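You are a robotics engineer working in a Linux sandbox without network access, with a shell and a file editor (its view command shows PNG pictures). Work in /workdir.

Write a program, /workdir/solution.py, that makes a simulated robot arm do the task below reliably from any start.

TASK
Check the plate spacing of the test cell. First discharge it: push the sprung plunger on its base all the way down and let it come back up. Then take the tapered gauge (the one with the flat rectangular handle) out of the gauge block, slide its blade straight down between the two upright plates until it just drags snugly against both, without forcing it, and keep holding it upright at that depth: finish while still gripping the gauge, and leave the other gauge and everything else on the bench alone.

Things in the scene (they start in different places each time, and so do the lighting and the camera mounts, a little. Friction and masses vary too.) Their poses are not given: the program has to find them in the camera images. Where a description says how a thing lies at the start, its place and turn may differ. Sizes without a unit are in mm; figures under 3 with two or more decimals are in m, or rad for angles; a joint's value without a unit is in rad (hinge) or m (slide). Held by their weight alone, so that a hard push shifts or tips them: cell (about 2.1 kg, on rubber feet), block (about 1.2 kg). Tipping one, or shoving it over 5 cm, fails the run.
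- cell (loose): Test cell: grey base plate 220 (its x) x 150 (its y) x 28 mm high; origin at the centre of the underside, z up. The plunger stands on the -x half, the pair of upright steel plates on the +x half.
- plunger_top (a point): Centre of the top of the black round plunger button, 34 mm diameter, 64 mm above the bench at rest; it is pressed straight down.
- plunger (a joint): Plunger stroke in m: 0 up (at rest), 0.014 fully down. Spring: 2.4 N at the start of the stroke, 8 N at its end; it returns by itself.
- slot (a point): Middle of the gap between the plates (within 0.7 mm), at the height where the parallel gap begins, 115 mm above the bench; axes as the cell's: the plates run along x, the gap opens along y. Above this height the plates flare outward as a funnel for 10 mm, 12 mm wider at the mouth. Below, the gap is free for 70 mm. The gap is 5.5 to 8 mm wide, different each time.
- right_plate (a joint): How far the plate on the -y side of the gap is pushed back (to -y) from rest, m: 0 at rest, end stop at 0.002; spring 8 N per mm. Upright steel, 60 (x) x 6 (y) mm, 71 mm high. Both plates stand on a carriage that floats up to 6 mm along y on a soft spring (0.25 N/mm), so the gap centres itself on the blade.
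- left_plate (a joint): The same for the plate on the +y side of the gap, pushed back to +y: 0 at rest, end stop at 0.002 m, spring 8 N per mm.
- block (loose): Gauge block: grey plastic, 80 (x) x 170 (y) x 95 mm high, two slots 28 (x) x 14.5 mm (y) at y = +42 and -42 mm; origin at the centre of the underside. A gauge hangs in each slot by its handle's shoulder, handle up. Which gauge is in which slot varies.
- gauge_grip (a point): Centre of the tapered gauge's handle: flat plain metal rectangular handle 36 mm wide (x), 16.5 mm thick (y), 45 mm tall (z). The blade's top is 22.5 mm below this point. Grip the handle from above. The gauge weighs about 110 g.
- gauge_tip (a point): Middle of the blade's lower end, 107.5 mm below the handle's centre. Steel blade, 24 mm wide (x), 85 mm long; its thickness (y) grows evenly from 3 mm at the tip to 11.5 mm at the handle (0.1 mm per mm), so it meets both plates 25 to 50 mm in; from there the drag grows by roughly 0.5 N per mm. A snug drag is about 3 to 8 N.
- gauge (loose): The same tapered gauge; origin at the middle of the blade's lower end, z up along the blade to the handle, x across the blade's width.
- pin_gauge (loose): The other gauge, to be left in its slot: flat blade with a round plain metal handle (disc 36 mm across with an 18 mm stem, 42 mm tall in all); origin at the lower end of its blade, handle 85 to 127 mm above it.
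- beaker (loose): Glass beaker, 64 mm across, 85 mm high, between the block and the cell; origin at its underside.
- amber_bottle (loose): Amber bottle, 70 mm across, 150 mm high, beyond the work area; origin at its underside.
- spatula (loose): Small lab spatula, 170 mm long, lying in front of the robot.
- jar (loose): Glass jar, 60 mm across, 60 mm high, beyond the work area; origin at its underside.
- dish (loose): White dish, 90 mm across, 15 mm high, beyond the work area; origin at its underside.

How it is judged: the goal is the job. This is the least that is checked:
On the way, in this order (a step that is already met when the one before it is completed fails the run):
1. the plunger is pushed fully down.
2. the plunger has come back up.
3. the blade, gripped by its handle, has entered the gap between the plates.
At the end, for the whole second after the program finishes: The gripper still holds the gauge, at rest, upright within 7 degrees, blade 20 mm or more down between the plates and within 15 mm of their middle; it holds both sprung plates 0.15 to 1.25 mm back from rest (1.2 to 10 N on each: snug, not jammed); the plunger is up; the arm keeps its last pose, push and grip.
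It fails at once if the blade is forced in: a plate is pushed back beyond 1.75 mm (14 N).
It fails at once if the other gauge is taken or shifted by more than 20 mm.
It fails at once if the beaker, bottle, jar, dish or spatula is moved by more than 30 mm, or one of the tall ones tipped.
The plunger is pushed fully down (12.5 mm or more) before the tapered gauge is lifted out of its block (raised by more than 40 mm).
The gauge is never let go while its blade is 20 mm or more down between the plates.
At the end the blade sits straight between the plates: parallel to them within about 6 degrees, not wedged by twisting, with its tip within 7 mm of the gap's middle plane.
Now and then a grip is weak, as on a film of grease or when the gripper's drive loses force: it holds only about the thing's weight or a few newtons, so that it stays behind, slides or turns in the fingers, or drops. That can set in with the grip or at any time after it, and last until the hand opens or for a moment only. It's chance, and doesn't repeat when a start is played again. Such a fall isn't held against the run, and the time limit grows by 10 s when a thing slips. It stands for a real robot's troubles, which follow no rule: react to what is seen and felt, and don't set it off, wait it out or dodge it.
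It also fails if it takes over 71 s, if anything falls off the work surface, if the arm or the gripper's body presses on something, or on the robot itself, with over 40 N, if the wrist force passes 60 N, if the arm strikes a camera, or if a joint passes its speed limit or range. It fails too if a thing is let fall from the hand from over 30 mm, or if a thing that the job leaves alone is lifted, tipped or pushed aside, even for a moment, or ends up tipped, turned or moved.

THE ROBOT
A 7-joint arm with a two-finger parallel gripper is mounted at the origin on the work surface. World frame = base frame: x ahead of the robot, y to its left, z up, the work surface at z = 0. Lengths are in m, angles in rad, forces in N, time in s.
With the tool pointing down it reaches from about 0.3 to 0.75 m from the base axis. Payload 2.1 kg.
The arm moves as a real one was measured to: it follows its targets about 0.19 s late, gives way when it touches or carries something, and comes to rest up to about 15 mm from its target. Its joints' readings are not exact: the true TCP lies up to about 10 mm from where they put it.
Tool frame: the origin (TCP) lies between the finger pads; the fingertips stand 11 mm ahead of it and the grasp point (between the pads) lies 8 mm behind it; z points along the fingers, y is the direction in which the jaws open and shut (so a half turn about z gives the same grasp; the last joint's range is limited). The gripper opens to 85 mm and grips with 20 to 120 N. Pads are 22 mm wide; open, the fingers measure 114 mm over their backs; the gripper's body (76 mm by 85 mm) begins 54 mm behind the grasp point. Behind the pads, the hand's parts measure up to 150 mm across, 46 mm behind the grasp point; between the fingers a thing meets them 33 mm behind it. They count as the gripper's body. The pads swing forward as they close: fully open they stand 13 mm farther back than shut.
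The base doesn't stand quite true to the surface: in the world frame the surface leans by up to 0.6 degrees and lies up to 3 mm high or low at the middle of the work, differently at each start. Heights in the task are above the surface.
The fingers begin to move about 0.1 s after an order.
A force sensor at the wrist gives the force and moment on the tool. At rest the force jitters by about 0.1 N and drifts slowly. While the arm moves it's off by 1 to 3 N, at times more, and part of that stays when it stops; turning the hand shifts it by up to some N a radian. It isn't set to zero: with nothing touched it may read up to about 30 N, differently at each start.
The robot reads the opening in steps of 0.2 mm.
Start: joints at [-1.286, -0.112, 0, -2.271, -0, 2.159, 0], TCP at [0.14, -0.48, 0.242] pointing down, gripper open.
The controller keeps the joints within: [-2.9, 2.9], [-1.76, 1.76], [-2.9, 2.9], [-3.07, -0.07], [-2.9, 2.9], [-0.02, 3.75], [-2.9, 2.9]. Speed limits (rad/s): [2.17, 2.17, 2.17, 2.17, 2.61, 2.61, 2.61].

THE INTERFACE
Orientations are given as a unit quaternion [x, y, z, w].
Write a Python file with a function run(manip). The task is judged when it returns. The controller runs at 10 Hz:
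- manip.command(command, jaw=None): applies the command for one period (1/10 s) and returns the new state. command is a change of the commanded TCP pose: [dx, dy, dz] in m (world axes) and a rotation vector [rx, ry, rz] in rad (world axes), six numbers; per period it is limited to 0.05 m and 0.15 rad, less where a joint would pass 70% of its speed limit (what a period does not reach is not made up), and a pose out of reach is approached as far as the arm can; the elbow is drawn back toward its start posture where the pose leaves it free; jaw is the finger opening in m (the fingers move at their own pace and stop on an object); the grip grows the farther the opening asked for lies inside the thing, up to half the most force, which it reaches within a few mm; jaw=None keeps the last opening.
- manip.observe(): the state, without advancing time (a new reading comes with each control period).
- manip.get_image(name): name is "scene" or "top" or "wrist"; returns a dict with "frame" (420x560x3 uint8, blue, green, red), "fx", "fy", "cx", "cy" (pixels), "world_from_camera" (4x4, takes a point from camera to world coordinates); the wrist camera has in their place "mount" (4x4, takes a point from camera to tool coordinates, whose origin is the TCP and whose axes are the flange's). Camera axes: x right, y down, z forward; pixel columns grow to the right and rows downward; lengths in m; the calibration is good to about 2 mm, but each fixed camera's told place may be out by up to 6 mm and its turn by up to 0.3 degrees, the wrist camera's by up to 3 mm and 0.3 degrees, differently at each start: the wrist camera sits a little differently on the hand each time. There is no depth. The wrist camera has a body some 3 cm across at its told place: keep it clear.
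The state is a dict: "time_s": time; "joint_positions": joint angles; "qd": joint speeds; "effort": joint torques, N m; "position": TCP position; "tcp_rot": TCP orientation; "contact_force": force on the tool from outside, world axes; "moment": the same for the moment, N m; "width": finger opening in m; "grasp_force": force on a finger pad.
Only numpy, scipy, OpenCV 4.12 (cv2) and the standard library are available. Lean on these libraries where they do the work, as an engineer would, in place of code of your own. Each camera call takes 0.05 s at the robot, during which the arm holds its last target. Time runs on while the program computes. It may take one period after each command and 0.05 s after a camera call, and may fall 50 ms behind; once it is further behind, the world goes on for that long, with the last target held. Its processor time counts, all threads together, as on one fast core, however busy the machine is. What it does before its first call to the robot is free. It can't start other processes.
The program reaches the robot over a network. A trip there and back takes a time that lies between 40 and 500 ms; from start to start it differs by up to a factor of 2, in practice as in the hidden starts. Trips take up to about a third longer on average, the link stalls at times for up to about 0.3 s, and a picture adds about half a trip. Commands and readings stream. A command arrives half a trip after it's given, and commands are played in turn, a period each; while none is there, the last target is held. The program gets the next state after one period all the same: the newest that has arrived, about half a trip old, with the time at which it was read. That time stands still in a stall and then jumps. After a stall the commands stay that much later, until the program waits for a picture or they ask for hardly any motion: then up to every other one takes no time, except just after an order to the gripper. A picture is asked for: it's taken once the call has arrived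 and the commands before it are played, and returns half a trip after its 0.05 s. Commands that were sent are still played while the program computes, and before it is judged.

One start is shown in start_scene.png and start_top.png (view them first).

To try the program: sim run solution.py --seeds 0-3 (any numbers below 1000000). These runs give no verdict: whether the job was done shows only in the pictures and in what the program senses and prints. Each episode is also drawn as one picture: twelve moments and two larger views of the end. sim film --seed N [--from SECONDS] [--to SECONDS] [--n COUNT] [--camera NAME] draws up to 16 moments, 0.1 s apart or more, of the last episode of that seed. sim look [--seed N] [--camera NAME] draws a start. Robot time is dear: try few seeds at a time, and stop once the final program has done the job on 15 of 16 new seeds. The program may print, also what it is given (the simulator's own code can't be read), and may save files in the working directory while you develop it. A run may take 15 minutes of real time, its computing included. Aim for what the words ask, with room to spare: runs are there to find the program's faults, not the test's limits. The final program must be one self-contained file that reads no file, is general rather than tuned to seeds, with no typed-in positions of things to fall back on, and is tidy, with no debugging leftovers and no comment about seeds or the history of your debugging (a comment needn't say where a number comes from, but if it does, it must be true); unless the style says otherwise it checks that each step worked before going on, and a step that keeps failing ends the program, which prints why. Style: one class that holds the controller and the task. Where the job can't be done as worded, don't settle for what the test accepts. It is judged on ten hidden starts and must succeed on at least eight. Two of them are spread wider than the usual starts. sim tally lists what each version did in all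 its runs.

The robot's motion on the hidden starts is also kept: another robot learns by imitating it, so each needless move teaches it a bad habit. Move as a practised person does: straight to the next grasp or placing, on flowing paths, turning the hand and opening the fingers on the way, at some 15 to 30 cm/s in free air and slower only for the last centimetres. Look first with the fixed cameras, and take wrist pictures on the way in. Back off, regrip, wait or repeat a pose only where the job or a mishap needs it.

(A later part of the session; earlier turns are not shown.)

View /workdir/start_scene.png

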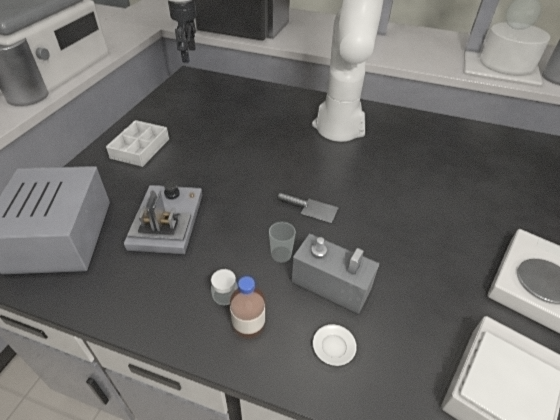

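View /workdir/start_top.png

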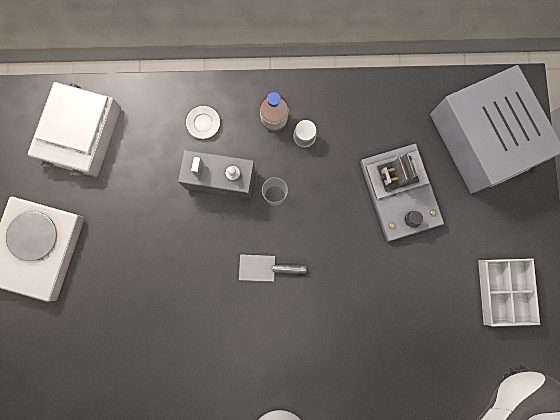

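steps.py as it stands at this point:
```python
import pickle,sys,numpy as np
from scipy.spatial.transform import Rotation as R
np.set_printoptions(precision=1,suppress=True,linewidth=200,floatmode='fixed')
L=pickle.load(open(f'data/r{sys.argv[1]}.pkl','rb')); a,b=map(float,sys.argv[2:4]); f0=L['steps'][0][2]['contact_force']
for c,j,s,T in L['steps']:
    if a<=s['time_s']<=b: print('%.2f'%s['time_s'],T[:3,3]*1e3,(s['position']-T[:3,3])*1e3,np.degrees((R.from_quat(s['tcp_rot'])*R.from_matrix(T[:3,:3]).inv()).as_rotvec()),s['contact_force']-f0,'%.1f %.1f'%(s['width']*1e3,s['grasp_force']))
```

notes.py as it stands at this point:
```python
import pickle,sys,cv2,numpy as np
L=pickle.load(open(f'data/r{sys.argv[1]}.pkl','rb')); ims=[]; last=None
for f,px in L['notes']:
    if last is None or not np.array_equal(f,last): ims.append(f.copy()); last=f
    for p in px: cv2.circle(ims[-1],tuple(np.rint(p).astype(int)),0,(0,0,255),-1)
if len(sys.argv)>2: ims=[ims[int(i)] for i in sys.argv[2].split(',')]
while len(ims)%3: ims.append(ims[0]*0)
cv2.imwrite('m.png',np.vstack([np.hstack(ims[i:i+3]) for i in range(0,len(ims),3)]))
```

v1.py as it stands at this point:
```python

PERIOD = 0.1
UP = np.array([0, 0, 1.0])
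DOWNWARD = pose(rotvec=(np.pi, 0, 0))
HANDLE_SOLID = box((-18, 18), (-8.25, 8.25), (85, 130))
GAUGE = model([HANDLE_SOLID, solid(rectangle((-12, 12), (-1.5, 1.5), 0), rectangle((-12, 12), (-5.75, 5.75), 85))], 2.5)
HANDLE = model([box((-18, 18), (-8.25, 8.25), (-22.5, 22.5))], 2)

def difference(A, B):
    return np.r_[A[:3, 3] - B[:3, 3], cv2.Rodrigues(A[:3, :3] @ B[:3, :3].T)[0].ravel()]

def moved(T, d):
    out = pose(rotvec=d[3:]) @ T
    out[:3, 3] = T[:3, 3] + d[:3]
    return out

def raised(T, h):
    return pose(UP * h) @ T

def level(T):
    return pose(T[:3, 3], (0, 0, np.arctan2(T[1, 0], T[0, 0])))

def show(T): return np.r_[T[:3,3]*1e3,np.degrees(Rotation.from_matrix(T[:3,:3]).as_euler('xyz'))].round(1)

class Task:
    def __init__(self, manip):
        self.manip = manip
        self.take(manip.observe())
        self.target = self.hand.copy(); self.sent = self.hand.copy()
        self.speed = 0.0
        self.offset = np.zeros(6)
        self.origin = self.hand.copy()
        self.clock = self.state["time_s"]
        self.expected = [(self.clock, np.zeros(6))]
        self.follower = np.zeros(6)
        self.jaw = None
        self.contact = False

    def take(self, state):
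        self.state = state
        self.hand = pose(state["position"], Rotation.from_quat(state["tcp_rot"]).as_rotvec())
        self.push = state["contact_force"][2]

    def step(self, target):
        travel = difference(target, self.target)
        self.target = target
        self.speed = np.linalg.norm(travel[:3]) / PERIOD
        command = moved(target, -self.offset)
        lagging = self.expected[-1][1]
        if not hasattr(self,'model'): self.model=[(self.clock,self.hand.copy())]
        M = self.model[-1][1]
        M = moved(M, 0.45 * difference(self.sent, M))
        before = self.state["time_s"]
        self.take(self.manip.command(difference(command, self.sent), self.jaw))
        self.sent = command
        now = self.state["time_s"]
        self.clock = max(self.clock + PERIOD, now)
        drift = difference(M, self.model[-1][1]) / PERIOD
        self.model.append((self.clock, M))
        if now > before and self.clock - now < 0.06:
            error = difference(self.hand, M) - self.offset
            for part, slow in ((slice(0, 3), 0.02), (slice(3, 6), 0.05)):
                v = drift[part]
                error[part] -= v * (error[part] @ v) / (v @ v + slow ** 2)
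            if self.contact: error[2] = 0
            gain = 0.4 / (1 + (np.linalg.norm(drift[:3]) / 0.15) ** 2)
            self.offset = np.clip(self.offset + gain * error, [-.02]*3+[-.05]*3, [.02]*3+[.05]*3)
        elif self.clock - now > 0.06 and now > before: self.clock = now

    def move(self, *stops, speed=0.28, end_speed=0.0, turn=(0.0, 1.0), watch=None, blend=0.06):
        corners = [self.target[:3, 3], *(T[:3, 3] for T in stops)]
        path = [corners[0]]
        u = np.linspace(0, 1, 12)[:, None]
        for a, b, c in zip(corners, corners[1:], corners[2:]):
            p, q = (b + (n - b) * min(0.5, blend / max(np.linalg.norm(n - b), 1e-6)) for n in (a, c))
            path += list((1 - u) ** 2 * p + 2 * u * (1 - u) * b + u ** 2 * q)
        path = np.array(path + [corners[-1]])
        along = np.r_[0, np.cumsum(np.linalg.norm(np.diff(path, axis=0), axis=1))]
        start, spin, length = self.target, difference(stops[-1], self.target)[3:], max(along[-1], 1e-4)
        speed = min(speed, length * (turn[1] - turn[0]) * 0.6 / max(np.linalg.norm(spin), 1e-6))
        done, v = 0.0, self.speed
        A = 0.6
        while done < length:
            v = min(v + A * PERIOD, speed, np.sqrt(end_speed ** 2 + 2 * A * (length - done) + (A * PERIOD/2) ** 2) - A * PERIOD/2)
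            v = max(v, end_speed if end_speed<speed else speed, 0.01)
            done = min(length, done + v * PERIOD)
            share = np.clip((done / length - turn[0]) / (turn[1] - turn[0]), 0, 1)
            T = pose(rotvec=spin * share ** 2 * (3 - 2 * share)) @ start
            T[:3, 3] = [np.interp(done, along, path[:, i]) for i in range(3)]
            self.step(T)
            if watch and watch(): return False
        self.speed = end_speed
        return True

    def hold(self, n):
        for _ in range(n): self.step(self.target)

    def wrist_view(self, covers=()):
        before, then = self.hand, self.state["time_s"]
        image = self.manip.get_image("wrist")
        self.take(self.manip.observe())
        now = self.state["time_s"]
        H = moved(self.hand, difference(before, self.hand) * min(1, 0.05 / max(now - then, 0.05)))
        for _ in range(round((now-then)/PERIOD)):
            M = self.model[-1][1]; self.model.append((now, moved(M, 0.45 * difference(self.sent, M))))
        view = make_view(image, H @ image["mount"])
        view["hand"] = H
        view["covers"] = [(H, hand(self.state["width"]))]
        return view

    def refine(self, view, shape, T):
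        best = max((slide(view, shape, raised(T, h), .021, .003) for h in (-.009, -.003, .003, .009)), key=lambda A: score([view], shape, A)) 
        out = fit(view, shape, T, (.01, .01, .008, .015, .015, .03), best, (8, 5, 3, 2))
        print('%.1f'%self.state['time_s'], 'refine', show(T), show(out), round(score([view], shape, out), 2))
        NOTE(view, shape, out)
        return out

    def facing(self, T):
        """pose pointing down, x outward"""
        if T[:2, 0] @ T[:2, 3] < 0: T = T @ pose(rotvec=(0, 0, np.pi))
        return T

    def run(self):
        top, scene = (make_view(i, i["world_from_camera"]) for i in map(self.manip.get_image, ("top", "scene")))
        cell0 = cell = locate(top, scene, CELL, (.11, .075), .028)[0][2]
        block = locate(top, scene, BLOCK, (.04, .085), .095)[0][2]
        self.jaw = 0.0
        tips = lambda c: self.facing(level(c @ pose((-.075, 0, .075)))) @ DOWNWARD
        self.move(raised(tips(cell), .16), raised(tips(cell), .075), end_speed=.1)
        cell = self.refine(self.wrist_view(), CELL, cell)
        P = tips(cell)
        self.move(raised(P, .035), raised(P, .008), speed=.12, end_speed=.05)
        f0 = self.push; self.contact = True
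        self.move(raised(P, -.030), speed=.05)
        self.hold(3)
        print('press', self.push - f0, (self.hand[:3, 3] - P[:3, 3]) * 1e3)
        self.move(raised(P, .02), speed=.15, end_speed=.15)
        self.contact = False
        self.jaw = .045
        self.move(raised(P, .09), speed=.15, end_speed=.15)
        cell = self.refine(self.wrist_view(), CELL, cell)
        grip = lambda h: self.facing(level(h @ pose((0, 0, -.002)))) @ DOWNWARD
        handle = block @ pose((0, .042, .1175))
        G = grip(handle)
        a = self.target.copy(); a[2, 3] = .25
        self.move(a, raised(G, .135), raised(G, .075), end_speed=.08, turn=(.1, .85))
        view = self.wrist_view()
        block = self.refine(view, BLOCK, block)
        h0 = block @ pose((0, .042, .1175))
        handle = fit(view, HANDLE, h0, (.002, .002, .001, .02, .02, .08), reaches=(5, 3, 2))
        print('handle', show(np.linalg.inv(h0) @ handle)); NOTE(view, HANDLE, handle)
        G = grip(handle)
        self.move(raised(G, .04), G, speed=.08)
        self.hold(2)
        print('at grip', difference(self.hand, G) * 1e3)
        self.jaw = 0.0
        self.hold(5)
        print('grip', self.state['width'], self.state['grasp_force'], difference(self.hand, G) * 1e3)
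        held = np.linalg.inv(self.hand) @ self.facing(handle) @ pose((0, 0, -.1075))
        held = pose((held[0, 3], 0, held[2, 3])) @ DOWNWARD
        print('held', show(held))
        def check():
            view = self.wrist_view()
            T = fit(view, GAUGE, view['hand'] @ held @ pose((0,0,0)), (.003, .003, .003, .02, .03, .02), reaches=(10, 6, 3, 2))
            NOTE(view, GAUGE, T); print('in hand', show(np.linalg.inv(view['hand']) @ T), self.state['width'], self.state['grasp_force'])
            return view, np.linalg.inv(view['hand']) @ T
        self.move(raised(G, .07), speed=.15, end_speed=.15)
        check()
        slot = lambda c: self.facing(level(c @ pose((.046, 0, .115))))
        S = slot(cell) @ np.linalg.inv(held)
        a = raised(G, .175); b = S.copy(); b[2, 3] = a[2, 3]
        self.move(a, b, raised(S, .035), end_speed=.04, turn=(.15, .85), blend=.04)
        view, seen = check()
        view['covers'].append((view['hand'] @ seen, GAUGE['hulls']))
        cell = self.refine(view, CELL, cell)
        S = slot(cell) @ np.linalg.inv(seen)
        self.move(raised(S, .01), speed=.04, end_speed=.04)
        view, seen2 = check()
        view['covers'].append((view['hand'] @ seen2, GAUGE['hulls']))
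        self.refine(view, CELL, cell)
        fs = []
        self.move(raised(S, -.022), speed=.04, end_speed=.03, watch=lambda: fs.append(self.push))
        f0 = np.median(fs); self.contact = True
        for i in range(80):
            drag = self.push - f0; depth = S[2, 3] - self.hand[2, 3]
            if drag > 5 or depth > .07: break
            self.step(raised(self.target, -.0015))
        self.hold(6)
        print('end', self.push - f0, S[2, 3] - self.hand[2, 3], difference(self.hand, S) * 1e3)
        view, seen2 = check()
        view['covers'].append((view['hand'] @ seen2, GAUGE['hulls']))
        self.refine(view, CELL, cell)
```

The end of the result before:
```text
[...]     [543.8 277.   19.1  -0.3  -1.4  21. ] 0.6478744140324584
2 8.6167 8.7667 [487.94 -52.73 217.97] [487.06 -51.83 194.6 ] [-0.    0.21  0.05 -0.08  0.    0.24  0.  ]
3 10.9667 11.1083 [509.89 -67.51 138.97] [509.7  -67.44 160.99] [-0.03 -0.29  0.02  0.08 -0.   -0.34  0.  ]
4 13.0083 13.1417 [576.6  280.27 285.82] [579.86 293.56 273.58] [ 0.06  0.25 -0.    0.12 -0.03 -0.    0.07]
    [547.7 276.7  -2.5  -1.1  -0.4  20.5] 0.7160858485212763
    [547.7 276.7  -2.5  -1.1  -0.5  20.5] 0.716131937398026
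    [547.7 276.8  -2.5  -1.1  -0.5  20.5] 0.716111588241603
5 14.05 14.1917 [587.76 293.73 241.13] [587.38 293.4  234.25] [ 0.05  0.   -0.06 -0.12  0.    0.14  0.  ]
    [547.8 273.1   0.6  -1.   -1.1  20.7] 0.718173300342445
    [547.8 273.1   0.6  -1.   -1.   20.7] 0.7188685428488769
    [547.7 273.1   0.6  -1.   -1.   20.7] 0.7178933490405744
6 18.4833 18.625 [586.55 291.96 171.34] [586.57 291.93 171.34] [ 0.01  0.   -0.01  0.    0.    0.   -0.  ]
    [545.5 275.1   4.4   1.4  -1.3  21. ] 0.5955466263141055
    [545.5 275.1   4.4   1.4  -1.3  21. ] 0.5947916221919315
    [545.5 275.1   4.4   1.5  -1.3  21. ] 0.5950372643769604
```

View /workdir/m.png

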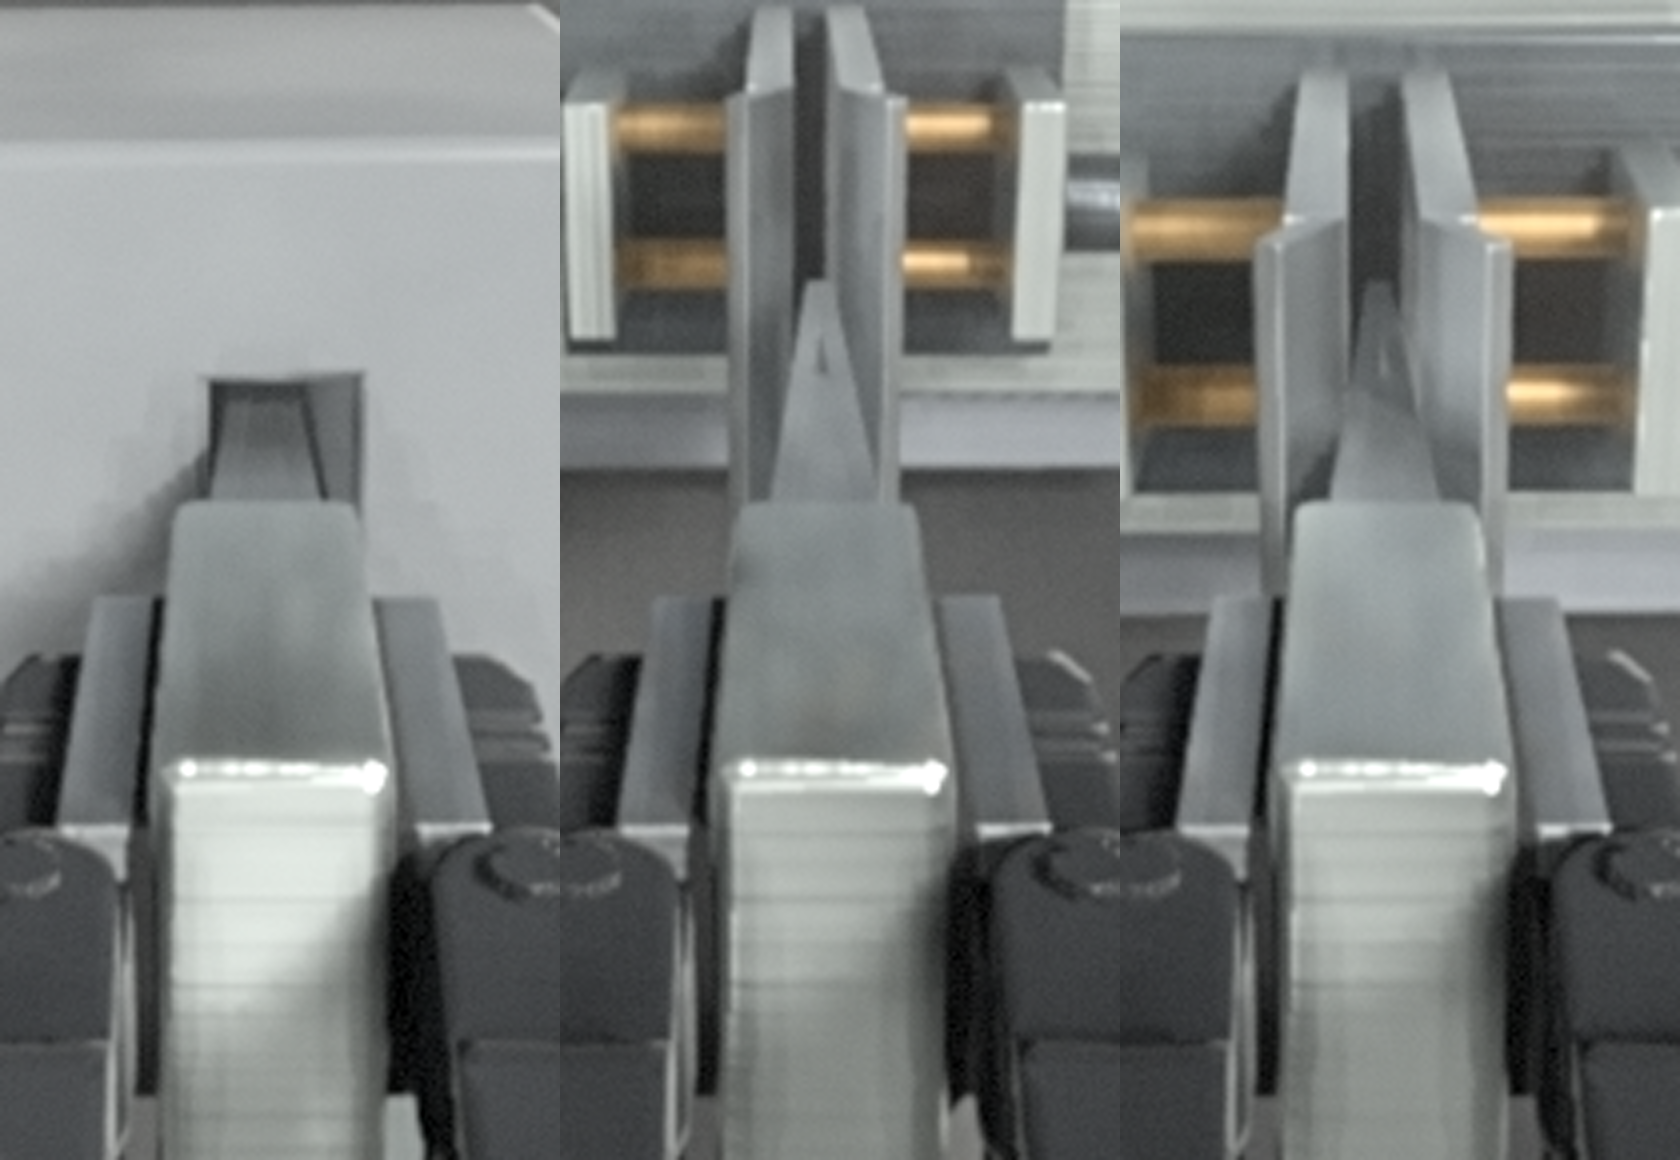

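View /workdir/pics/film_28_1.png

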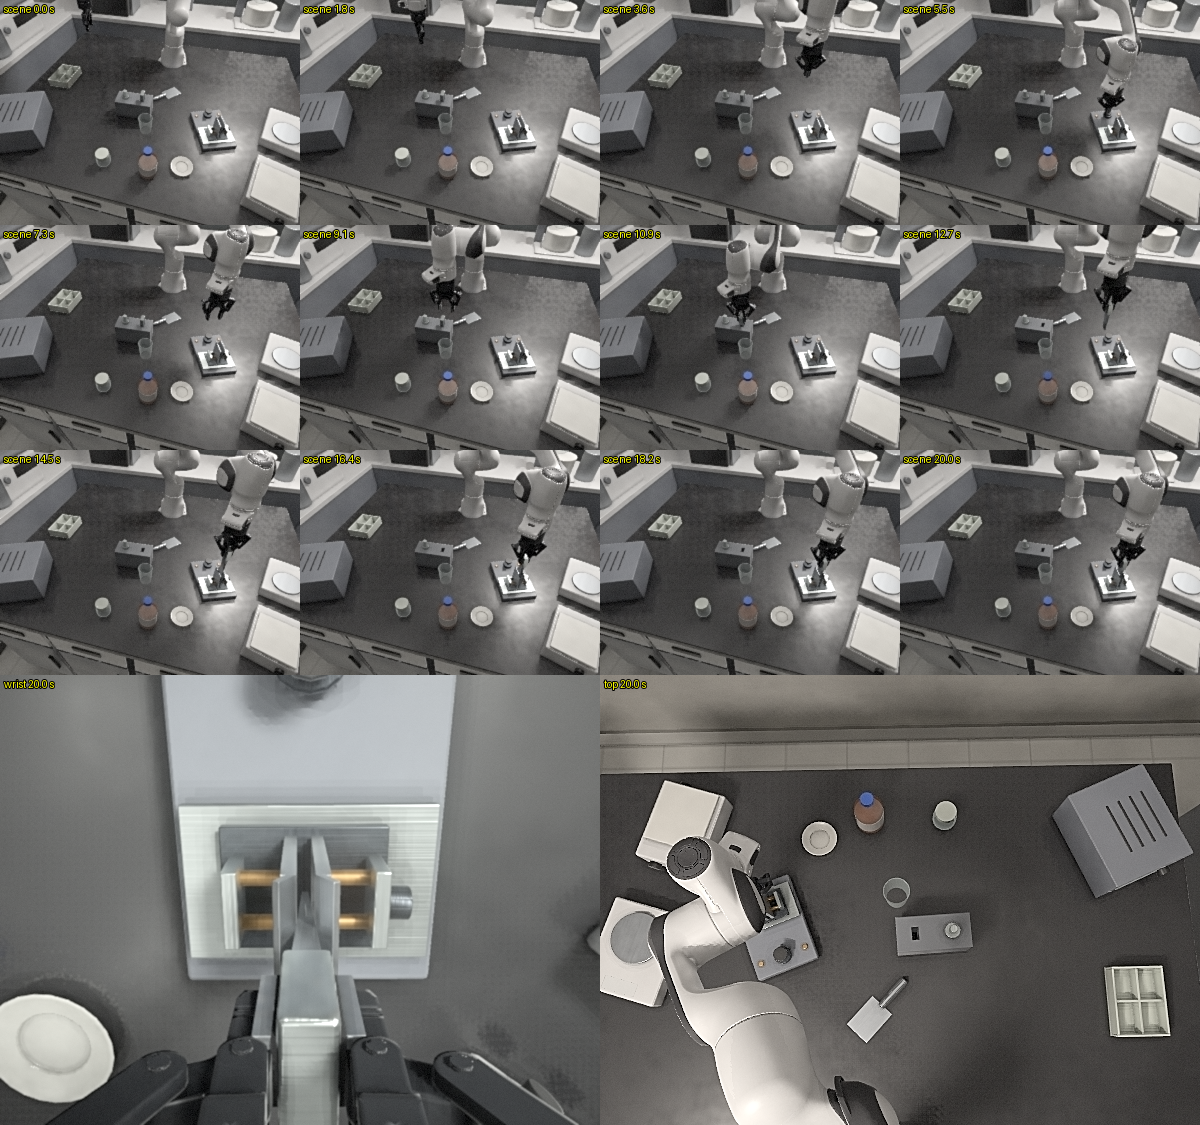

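```bash
cd /workdir; sed -i 's|min(1, 0.05 / max(now - then, 0.05))|min(1, 0.075 / max(now - then, 0.075))|' v1.py; cat vis.py v1.py harness.py > dev.py; for s in 2 3 4 9 11 22; do sim run dev.py --seeds $s; mv data/last.pkl data/r$s.pkl; done
```

```text
seed 2: ran (19.76 s, 0.25 s of it while the program computed)
  peaks (forces smoothed over 0.04 s; joint_speed as a share of its limit): {'wrist_N': 18.18, 'joint_speed': 0.35}
  printed:
    2.4 refine [ 480.  -336.2   -0.    -0.    -0.   -18.2] [ 477.2 -349.4    2.2   -0.5   -1.2  -18.6] 0.66
    press 15.660325126413072 [ -0.68   0.52 -12.6 ]
    5.1 refine [ 477.2 -349.4    2.2   -0.5   -1.2  -18.6] [ 479.  -347.7    3.9   -0.6   -2.2  -18.4] 0.68
    8.0 refine [613.4 208.6   0.1   0.    0.  -24.3] [618.8 203.4   8.9   0.7  -1.5 -24.3] 0.6
    handle [ 1.  -0.6 -0.1  0.7 -0.  -2.2]
    at grip [  1.25  -1.2   -0.78 -12.01   0.28  10.37]
    grip 0.015904 58.50175738334656 [ 1.55  0.57 -2.81 -2.9  -0.53 -7.72]
    held [  1.4   0.  102.6 180.    0.    0. ]
    in hand [  -2.2    0.   106.2 -179.8   -0.8    0.2] 0.015904 58.41743230819702
    in hand [  -4.6    0.1   98.7 -180.    -1.9   -0.2] 0.015904 58.53635787963867
    13.1 refine [ 479.  -347.7    3.9   -0.6   -2.2  -18.4] [ 477.1 -351.     1.1   -1.2   -1.1  -18.9] 0.71
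    in hand [  -3.9    0.1   99.7 -180.    -1.9    0.1] 0.015904 58.5315728187561
    14.2 refine [ 477.1 -351.     1.1   -1.2   -1.1  -18.9] [ 476.9 -350.3    1.5   -1.1   -0.7  -18.8] 0.69
    end 6.236270252151432 0.05059774589867866 [  1.02  -0.49 -50.6   -1.82  -2.67   0.21]
    in hand [ -1.6   1.6 100.7 179.3  -1.2   0. ] 0.015904 59.26665008068085
    18.4 refine [ 477.1 -351.     1.1   -1.2   -1.1  -18.9] [ 477.4 -348.7    0.9   -0.2   -1.1  -18.6] 0.62
seed 2 drawn, picture: /workdir/pics/film_29_2.png
1 run
seed 3: ran (20.41 s, 0.25 s of it while the program computed)
  peaks (forces smoothed over 0.04 s; joint_speed as a share of its limit): {'wrist_N': 17.61, 'joint_speed': 0.32}
  printed:
    3.6 refine [600.8 119.6  -0.2   0.   -0.    3.6] [609.9 117.6   3.9  -0.5  -2.2   3.8] 0.71
    press 15.700158980902968 [ -0.37   0.34 -12.27]
    6.4 refine [609.9 117.6   3.9  -0.5  -2.2   3.8] [608.9 120.9   8.1  -0.7  -3.    4.1] 0.67
    8.6 refine [ 604.1 -269.4    0.1    0.     0.   178. ] [ 608.  -276.6    5.7    1.2    1.6  177.8] 0.58
    handle [-1.   0.1 -0.3  0.3 -0.4 -0.7]
    at grip [ 1.02 -0.3   2.2   3.5   5.74  9.6 ]
    grip 0.01568 58.4138149023056 [ 2.06  0.33 -1.41  6.7  -1.97  6.57]
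    held [  0.1   0.  104.  180.    0.    0. ]
    in hand [  -1.5    0.6  110.  -180.    -0.9   -0. ] 0.01568 58.40460240840912
    in hand [  -0.8    0.3  109.3 -179.9   -0.1   -0.2] 0.01568 58.429638147354126
    13.2 refine [608.9 120.9   8.1  -0.7  -3.    4.1] [611.4 112.9   4.9  -1.6  -2.2   3.6] 0.7
    in hand [ -4.7   1.  109.1 179.8  -2.    0.1] 0.01568 58.45557510852814
    14.0 refine [611.4 112.9   4.9  -1.6  -2.2   3.6] [610.  116.1   4.7  -1.3  -2.1   3.8] 0.73
    end 6.247245242819252 0.0619648829828488 [  0.97   0.32 -61.96   0.64  -2.93   0.34]
    in hand [  -1.6    0.4  106.3 -179.9   -0.1    0.3] 0.01568 59.21121060848236
    19.1 refine [611.4 112.9   4.9  -1.6  -2.2   3.6] [608.4 117.6   4.9  -3.1  -2.1   3.7] 0.51
seed 3 drawn, picture: /workdir/pics/film_30_3.png
1 run
seed 4: ran (19.28 s, 0.26 s of it while the program computed)
  peaks (forces smoothed over 0.04 s; joint_speed as a share of its limit): {'wrist_N': 19.28, 'joint_speed': 0.34}
  printed:
    3.0 refine [ 599.5 -146.7   -0.1   -0.     0.   -19.6] [ 610.7 -154.9    8.5   -0.9   -1.7  -18.9] 0.68
    press 12.473198099134402 [ -1.63   0.61 -11.51]
    5.9 refine [ 610.7 -154.9    8.5   -0.9   -1.7  -18.9] [ 609.9 -152.8    8.1   -1.6   -1.8  -18.6] 0.65
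    7.6 refine [525.  134.8   0.    0.    0.  -34.7] [537.4 128.7   5.5  -0.4  -1.5 -34.1] 0.58
    handle [-0.1  0.8  0.1  0.3  0.2  3.9]
    at grip [  2.06   0.95  -1.8    1.18   6.18 -15.34]
    grip 0.015904 58.39255213737488 [ 3.34  0.25 -2.71 -5.51  0.17 -0.98]
    held [ -0.8   0.  102.8 180.    0.    0. ]
    in hand [   0.3   -0.1  103.6 -179.9   -0.5    0.1] 0.004032 0.0
    in hand [  0.2   2.1 102.1 178.2  -0.9  -0.1] 0.0 0.0
    11.9 refine [ 609.9 -152.8    8.1   -1.6   -1.8  -18.6] [ 610.1 -157.8    6.4   -1.7   -1.3  -19.1] 0.7
    in hand [ -2.    0.9 101.5 179.   -1.4  -0.1] 0.0 0.0
    12.8 refine [ 610.1 -157.8    6.4   -1.7   -1.3  -19.1] [ 609.4 -157.7    5.7   -1.6   -1.3  -19.1] 0.7
    end -0.001004030649485621 0.07378172048955234 [  0.1   -0.12 -73.78   0.23  -0.15   2.62]
    in hand [   1.1   -2.4  100.4 -179.3   -0.1   -0.1] 0.0 0.0
    18.0 refine [ 610.1 -157.8    6.4   -1.7   -1.3  -19.1] [ 609.1 -155.1    5.1   -1.7   -1.3  -18.9] 0.59
seed 4 drawn, picture: /workdir/pics/film_31_4.png
1 run
seed 9: ran (20.22 s, 0.23 s of it while the program computed)
  peaks (forces smoothed over 0.04 s; joint_speed as a share of its limit): {'wrist_N': 17.97, 'joint_speed': 0.38}
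  printed:
    4.0 refine [504.9 287.6  -0.7  -0.   -0.   12.7] [505.6 285.5   6.3  -0.3  -1.   12.9] 0.63
    press 15.4959027957225 [ -0.58  -0.25 -14.95]
    6.7 refine [505.6 285.5   6.3  -0.3  -1.   12.9] [505.3 287.7   6.1  -0.4  -1.8  13.2] 0.64
    9.1 refine [ 700.3 -178.8    0.    -0.    -0.    19. ] [ 698.7 -188.8    9.5   -1.    -0.3   19. ] 0.54
    handle [ 1.   0.3 -0.2  0.7  0.  -1.7]
    at grip [ 0.45  1.67  1.39  4.32  5.52 14.7 ]
    grip 0.01568 59.334996342659 [ 1.48  1.11 -0.47  9.07 -1.12  4.62]
    held [ -1.5   0.  105.  180.    0.    0. ]
    in hand [  1.    0.2 110.9 179.7   0.3   0.2] 0.01568 59.11440074443817
    in hand [ -8.6   2.6 105.5 178.4  -2.4   0.1] 0.01568 59.078384041786194
    13.8 refine [505.3 287.7   6.1  -0.4  -1.8  13.2] [508.9 281.8   1.1  -1.2  -1.   12.8] 0.7
    in hand [ -2.5  -0.1 108.8 179.9  -0.7   0.1] 0.01568 59.063884019851685
    14.7 refine [508.9 281.8   1.1  -1.2  -1.   12.8] [506.9 283.7   3.1  -1.   -1.1  12.9] 0.71
    end 5.5396713915703835 0.05216407210222618 [  1.02   0.72 -52.16   1.9   -3.3    0.09]
    in hand [ -3.5   0.3 111.3 179.6  -2.6   0.1] 0.01568 59.69411909580231
    18.9 refine [508.9 281.8   1.1  -1.2  -1.   12.8] [505.5 284.7   2.4  -0.7  -1.3  13. ] 0.61
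seed 9 drawn, picture: /workdir/pics/film_32_9.png
1 run
seed 11: ran (20.57 s, 0.23 s of it while the program computed)
  peaks (forces smoothed over 0.04 s; joint_speed as a share of its limit): {'wrist_N': 21.43, 'joint_speed': 0.47}
  printed:
    2.3 refine [ 408.  -306.3   -0.1   -0.    -0.   -21.3] [ 419.6 -316.2    1.4   -0.7   -2.   -21.4] 0.67
    press 16.221496318363045 [ -0.77   0.53 -11.07]
    5.1 refine [ 419.6 -316.2    1.4   -0.7   -2.   -21.4] [ 420.8 -314.5    3.9   -1.    -2.2  -21.2] 0.66
    8.3 refine [604.3 309.8  -0.2   0.   -0.  -24.5] [626.3 308.2   2.4  -0.   -2.  -24.8] 0.59
    handle [-0.3  0.5 -0.3  1.   0.4  1.2]
    at grip [ 2.34  0.57  0.79 -3.88  1.77 -5.43]
    grip 0.015904 58.73347342014313 [ 3.18  0.33 -2.44 -0.83  1.91 -1.63]
    held [  0.3   0.  103.  180.    0.    0. ]
    in hand [ -2.2   0.5 104.5 179.8  -0.4  -0. ] 0.015904 58.50852191448212
    in hand [  -2.8   -0.2  107.8 -179.9   -0.8   -0.1] 0.015904 58.71638059616089
    13.8 refine [ 420.8 -314.5    3.9   -1.    -2.2  -21.2] [ 419.4 -318.2    0.7   -1.6   -1.4  -21.6] 0.69
    in hand [ -2.5  -0.1 108.1 180.   -0.8  -0.1] 0.015904 58.710501194000244
    14.6 refine [ 419.4 -318.2    0.7   -1.6   -1.4  -21.6] [ 419.  -317.7    1.    -1.4   -1.1  -21.5] 0.75
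    end 5.7523438300465815 0.05747397995311848 [  1.49  -0.23 -57.47  -1.56  -3.44  -0.04]
    in hand [ -6.2   0.7 106.5 179.6  -1.9   0.1] 0.015904 59.47107017040253
    19.2 refine [ 419.4 -318.2    0.7   -1.6   -1.4  -21.6] [ 419.6 -315.9    0.5   -0.9   -1.5  -21.3] 0.67
seed 11 drawn, picture: /workdir/pics/film_33_11.png
1 run
seed 22: ran (20.86 s, 0.32 s of it while the program computed)
  peaks (forces smoothed over 0.04 s; joint_speed as a share of its limit): {'wrist_N': 20.99, 'joint_speed': 0.4}
  printed:
    4.2 refine [479.3 311.1  -0.3  -0.   -0.    6.8] [489.8 314.1   1.6  -0.4  -0.6   7.3] 0.69
    press 20.660558492305096 [ -2.26  -1.52 -11.7 ]
    7.1 refine [489.8 314.1   1.6  -0.4  -0.6   7.3] [488.9 315.    5.1  -0.   -1.8   7.3] 0.65
    9.7 refine [ 665.2 -225.3    0.1   -0.    -0.    21. ] [ 673.4 -231.4    5.4   -1.3   -0.1   21.6] 0.61
    handle [ 0.4 -0.2 -0.4 -0.2  0.3 -1.2]
    at grip [3.02 0.21 1.28 3.96 4.41 8.35]
    grip 0.015904 58.3597594499588 [ 4.06  0.5  -0.68 10.64 -2.7   3.61]
    held [ -5.    0.  104.7 180.    0.    0. ]
    in hand [  -4.2   -0.3  107.7 -179.7   -0.8   -0.1] 0.015904 58.50245475769043
    in hand [  -4.    -0.1  109.4 -179.8   -1.9    0.5] 0.015904 58.50051283836365
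    14.7 refine [488.9 315.    5.1  -0.   -1.8   7.3] [493.4 309.4   0.6  -0.3  -1.2   7.1] 0.68
    in hand [  -5.7   -0.1  108.7 -179.8   -2.4    0.5] 0.015904 58.51785600185394
    15.5 refine [493.4 309.4   0.6  -0.3  -1.2   7.1] [491.3 311.6   0.6  -0.5  -1.3   7.2] 0.69
    end 5.661372051632712 0.045978363099439284 [  0.95   0.43 -45.98   1.67  -2.88  -0.08]
    in hand [  -4.9   -0.3  109.5 -179.7   -2.4    0.1] 0.015904 59.21383023262024
    19.5 refine [493.4 309.4   0.6  -0.3  -1.2   7.1] [490.3 309.8   0.5   0.1  -1.6   7.6] 0.58
seed 22 drawn, picture: /workdir/pics/film_34_22.png
1 run
```

```bash
cd /workdir; python3 steps.py 4 8.4 10.6; python3 steps.py 3 14.5 20;  python3 notes.py 4 2,3,4; cp m.png m0.png;  python3 notes.py 3 4,5,6; cp m.png m1.png; python3 notes.py 9 4,5,6; python3 -c "
import cv2,numpy as np
cv2.imwrite('m.png',np.vstack([cv2.imread(f) for f in('m0.png','m1.png','m.png')]))"
```

View /workdir/m.png

```text
8.40 [559.3 166.4 128.1] [-0.6 -0.0 17.6] [ 0.1  0.3 -2.2] [ 1.5 -1.3 -0.2] 45.0 0.0
8.50 [559.3 166.4 121.3] [ 0.4  0.8 16.3] [ 0.1  0.3 -1.8] [ 1.1 -1.5  0.0] 45.0 0.0
8.60 [559.3 166.4 120.8] [1.3 1.3 9.0] [ 0.1  0.3 -1.3] [ 2.1 -2.1 -0.6] 45.0 0.0
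8.70 [559.3 166.4 120.8] [1.8 1.3 2.1] [ 0.1  0.3 -1.0] [ 2.8 -1.4 -0.5] 45.0 0.0
8.80 [559.3 166.4 120.8] [ 2.1  1.0 -1.8] [ 0.1  0.4 -0.9] [ 3.1 -1.4 -0.2] 45.0 0.0
8.90 [559.3 166.4 120.8] [ 2.3  0.5 -2.7] [-0.0  0.3 -0.7] [ 2.6 -1.5  0.3] 45.0 0.0
9.00 [559.3 166.4 120.8] [ 2.8  0.4 -2.8] [-0.1  0.2 -0.6] [ 2.8 -1.8 -0.0] 37.9 0.0
9.10 [559.3 166.4 120.8] [ 3.0  0.3 -2.8] [-0.2  0.1 -0.4] [ 2.7 -1.6  0.5] 23.1 0.0
9.20 [559.3 166.4 120.8] [ 3.3  0.2 -2.7] [-0.2  0.0 -0.2] [ 2.6 -1.5  0.0] 15.9 58.4
9.30 [559.3 166.4 120.8] [ 3.3  0.3 -2.7] [-0.3  0.0 -0.1] [ 2.4 -1.4  0.9] 15.9 58.4
9.39 [559.3 166.4 135.8] [  3.4   0.3 -17.7] [-0.4 -0.0  0.1] [ 2.5 -1.5  0.9] 15.9 58.4
9.50 [559.3 166.4 150.8] [  3.7   0.2 -31.9] [-0.5 -0.1  0.2] [ 2.1 -2.1 -1.1] 16.4 3.9
9.60 [559.3 166.4 165.8] [  5.9  -0.2 -40.9] [-0.4 -0.7  0.3] [ 2.5 -1.6 -0.9] 16.4 3.2
9.70 [559.3 166.4 180.8] [  7.0  -0.8 -43.9] [-0.3 -1.2  0.3] [ 2.5 -1.8 -0.0] 16.4 2.1
9.80 [559.3 166.4 190.8] [  6.4  -1.1 -37.7] [-0.3 -1.4  0.2] [ 3.2 -2.7  0.5] 16.4 3.1
10.01 [559.3 166.4 211.8] [  3.3  -1.4 -26.3] [-0.3 -1.6  0.1] [ 2.4 -2.0  2.0] 0.0 0.0
10.12 [559.3 166.4 238.8] [  1.4  -1.5 -45.2] [-0.3 -1.6  0.1] [ 2.1 -1.5 -0.8] 0.0 0.0
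10.22 [559.6 165.5 266.8] [ -0.3  -1.0 -62.7] [-0.4 -1.0  0.1] [ 2.7 -0.5 -0.8] 0.0 0.0
10.32 [563.4 151.8 289.8] [ -3.9  12.5 -66.3] [-0.5 -0.6 -0.4] [ 2.5 -1.6 -2.8] 0.0 0.0
10.42 [570.7 125.8 295.8] [ -9.6  36.6 -45.4] [-0.5 -0.5 -1.1] [ 1.9  0.5 -1.1] 0.0 0.0
10.52 [578.3  98.9 295.8] [-14.2  54.6 -18.5] [-0.5 -0.8 -1.8] [ 2.2 -0.1 -0.1] 0.0 0.0
14.54 [653.4 119.2 220.8] [ 3.0 -0.6 12.2] [-0.5 -0.2 -0.2] [-2.0  0.0 -1.2] 15.7 58.5
14.64 [653.4 119.2 216.8] [ 3.6 -0.4 12.2] [-0.5 -0.2 -0.1] [-2.1  0.2 -0.6] 15.7 58.6
14.74 [653.4 119.2 212.8] [ 3.7 -0.2 12.1] [-0.6 -0.2  0.0] [-2.4  0.9 -0.9] 15.7 58.5
14.84 [653.4 119.2 208.8] [ 3.2 -0.1 11.4] [-0.5 -0.2  0.1] [-2.5 -0.3 -1.2] 15.7 58.4
14.94 [653.4 119.2 207.3] [2.6 0.2 8.4] [-0.4 -0.1  0.1] [-2.3  0.5 -1.1] 15.7 58.4
15.04 [653.4 119.2 205.8] [1.9 0.3 5.8] [-0.3 -0.1  0.1] [-2.4 -0.1 -1.2] 15.7 58.4
15.14 [653.4 119.2 204.3] [1.3 0.2 4.4] [-0.2 -0.0  0.1] [-1.7  0.7 -0.9] 15.7 58.4
15.24 [653.4 119.2 202.8] [0.9 0.1 4.1] [-0.1  0.0  0.1] [-2.3  0.4 -0.9] 15.7 58.4
15.34 [653.4 119.2 201.3] [0.6 0.0 4.4] [-0.1  0.0  0.0] [-1.9  0.6 -0.9] 15.7 58.4
15.44 [653.4 119.2 199.8] [0.4 0.0 4.8] [-0.0 -0.0  0.0] [-2.0  0.1 -1.1] 15.7 58.4
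15.54 [653.4 119.2 198.3] [0.2 0.0 5.1] [-0.0 -0.0  0.0] [-1.5  0.3 -1.1] 15.7 58.4
15.64 [653.4 119.2 196.8] [-0.1  0.1  5.3] [-0.0 -0.0  0.0] [-1.4  0.7 -0.7] 15.7 58.4
15.74 [653.4 119.2 195.3] [-0.3  0.1  5.4] [ 0.0 -0.0  0.0] [-1.3  0.6 -1.1] 15.7 58.4
15.84 [653.4 119.2 193.8] [-0.4  0.1  5.4] [ 0.0 -0.0  0.0] [-1.8  0.4 -1.1] 15.7 58.4
15.94 [653.4 119.2 192.3] [-0.4  0.2  5.4] [ 0.0 -0.0  0.0] [-1.7  0.4 -1.1] 15.7 58.4
16.04 [653.4 119.2 190.8] [-0.3  0.2  5.4] [0.0 0.0 0.0] [-2.3  0.2 -1.0] 15.7 58.4
16.14 [653.4 119.2 189.3] [-0.3  0.2  5.4] [0.0 0.0 0.0] [-2.3  0.4 -0.9] 15.7 58.5
16.23 [653.4 119.2 187.8] [-0.2  0.2  5.5] [0.0 0.0 0.0] [-1.4  0.3 -0.4] 15.7 58.5
16.34 [653.4 119.2 186.3] [-0.1  0.3  5.4] [0.0 0.0 0.0] [-1.9  0.5 -1.1] 15.7 58.5
16.44 [653.4 119.2 184.8] [-0.0  0.3  5.4] [0.0 0.0 0.0] [-2.0  0.8 -0.9] 15.7 58.5
16.54 [653.4 119.2 183.3] [-0.0  0.3  5.4] [0.0 0.0 0.0] [-2.1  0.5 -0.7] 15.7 58.5
16.64 [653.4 119.2 181.8] [0.0 0.3 5.5] [ 0.0 -0.0  0.0] [-2.3  0.8 -0.6] 15.7 58.5
16.73 [653.4 119.2 180.3] [0.0 0.4 5.7] [ 0.0 -0.0  0.0] [-1.9  0.5 -1.1] 15.7 58.5
16.83 [653.4 119.2 178.8] [0.0 0.4 5.7] [ 0.0 -0.0  0.0] [-1.8  1.0 -1.1] 15.7 58.5
16.94 [653.4 119.2 177.3] [0.1 0.4 5.9] [ 0.0 -0.0  0.0] [-2.4  1.4 -0.3] 15.7 58.5
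17.03 [653.4 119.2 175.8] [0.2 0.3 6.5] [ 0.0 -0.0  0.0] [-2.0  1.0  0.2] 15.7 58.5
17.14 [653.4 119.2 174.3] [0.2 0.4 7.1] [ 0.0 -0.1  0.0] [-2.0  1.2 -0.2] 15.7 58.5
17.24 [653.4 119.2 172.8] [0.2 0.3 7.7] [ 0.0 -0.1  0.0] [-2.0  0.6  0.3] 15.7 58.5
17.33 [653.4 119.2 171.3] [0.3 0.3 8.5] [ 0.0 -0.1  0.0] [-2.0  0.7  0.6] 15.7 58.6
17.44 [653.4 119.2 169.8] [0.4 0.3 9.0] [ 0.0 -0.1  0.0] [-2.4  0.9  1.2] 15.7 58.6
17.54 [653.4 119.2 168.3] [0.4 0.3 9.5] [ 0.0 -0.1  0.0] [-2.2  0.8  1.3] 15.7 58.7
17.64 [653.4 119.2 166.8] [ 0.5  0.3 10.2] [ 0.0 -0.2  0.0] [-2.0  1.0  1.7] 15.7 58.7
17.74 [653.4 119.2 165.3] [ 0.5  0.3 10.8] [ 0.0 -0.2  0.0] [-2.1  1.1  2.1] 15.7 58.8
17.83 [653.4 119.2 163.8] [ 0.6  0.3 11.5] [ 0.0 -0.2  0.0] [-2.2  1.1  2.4] 15.7 58.8
17.94 [653.4 119.2 162.3] [ 0.7  0.4 12.0] [ 0.0 -0.2  0.0] [-2.0  1.0  2.6] 15.7 58.9
18.04 [653.4 119.2 160.8] [ 0.7  0.3 12.6] [ 0.0 -0.2  0.0] [-2.2  0.6  3.0] 15.7 58.9
18.13 [653.4 119.2 159.3] [ 0.8  0.3 13.3] [ 0.0 -0.2  0.0] [-2.0  0.5  3.4] 15.7 58.9
18.23 [653.4 119.2 157.8] [ 0.8  0.3 14.0] [ 0.0 -0.2  0.0] [-1.9  0.7  3.6] 15.7 59.0
18.34 [653.4 119.2 156.3] [ 0.9  0.4 14.5] [ 0.0 -0.2  0.0] [-1.9  1.0  4.2] 15.7 59.0
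18.44 [653.4 119.2 156.3] [ 0.9  0.4 13.7] [ 0.0 -0.2  0.0] [-2.3  1.1  4.4] 15.7 59.1
18.54 [653.4 119.2 156.3] [ 1.0  0.4 12.9] [ 0.0 -0.2  0.0] [-2.0  0.8  4.5] 15.7 59.1
18.64 [653.4 119.2 156.3] [ 1.0  0.4 12.6] [ 0.0 -0.2  0.0] [-2.0  0.7  4.6] 15.7 59.2
18.74 [653.4 119.2 156.3] [ 1.0  0.3 12.6] [ 0.0 -0.2  0.0] [-2.0  0.8  4.6] 15.7 59.2
18.84 [653.4 119.2 156.3] [ 1.0  0.4 12.5] [ 0.0 -0.2  0.0] [-2.1  0.9  4.8] 15.7 59.2
18.94 [653.4 119.2 156.3] [ 1.0  0.3 12.5] [ 0.0 -0.2  0.0] [-1.9  0.7  5.0] 15.7 59.2
```

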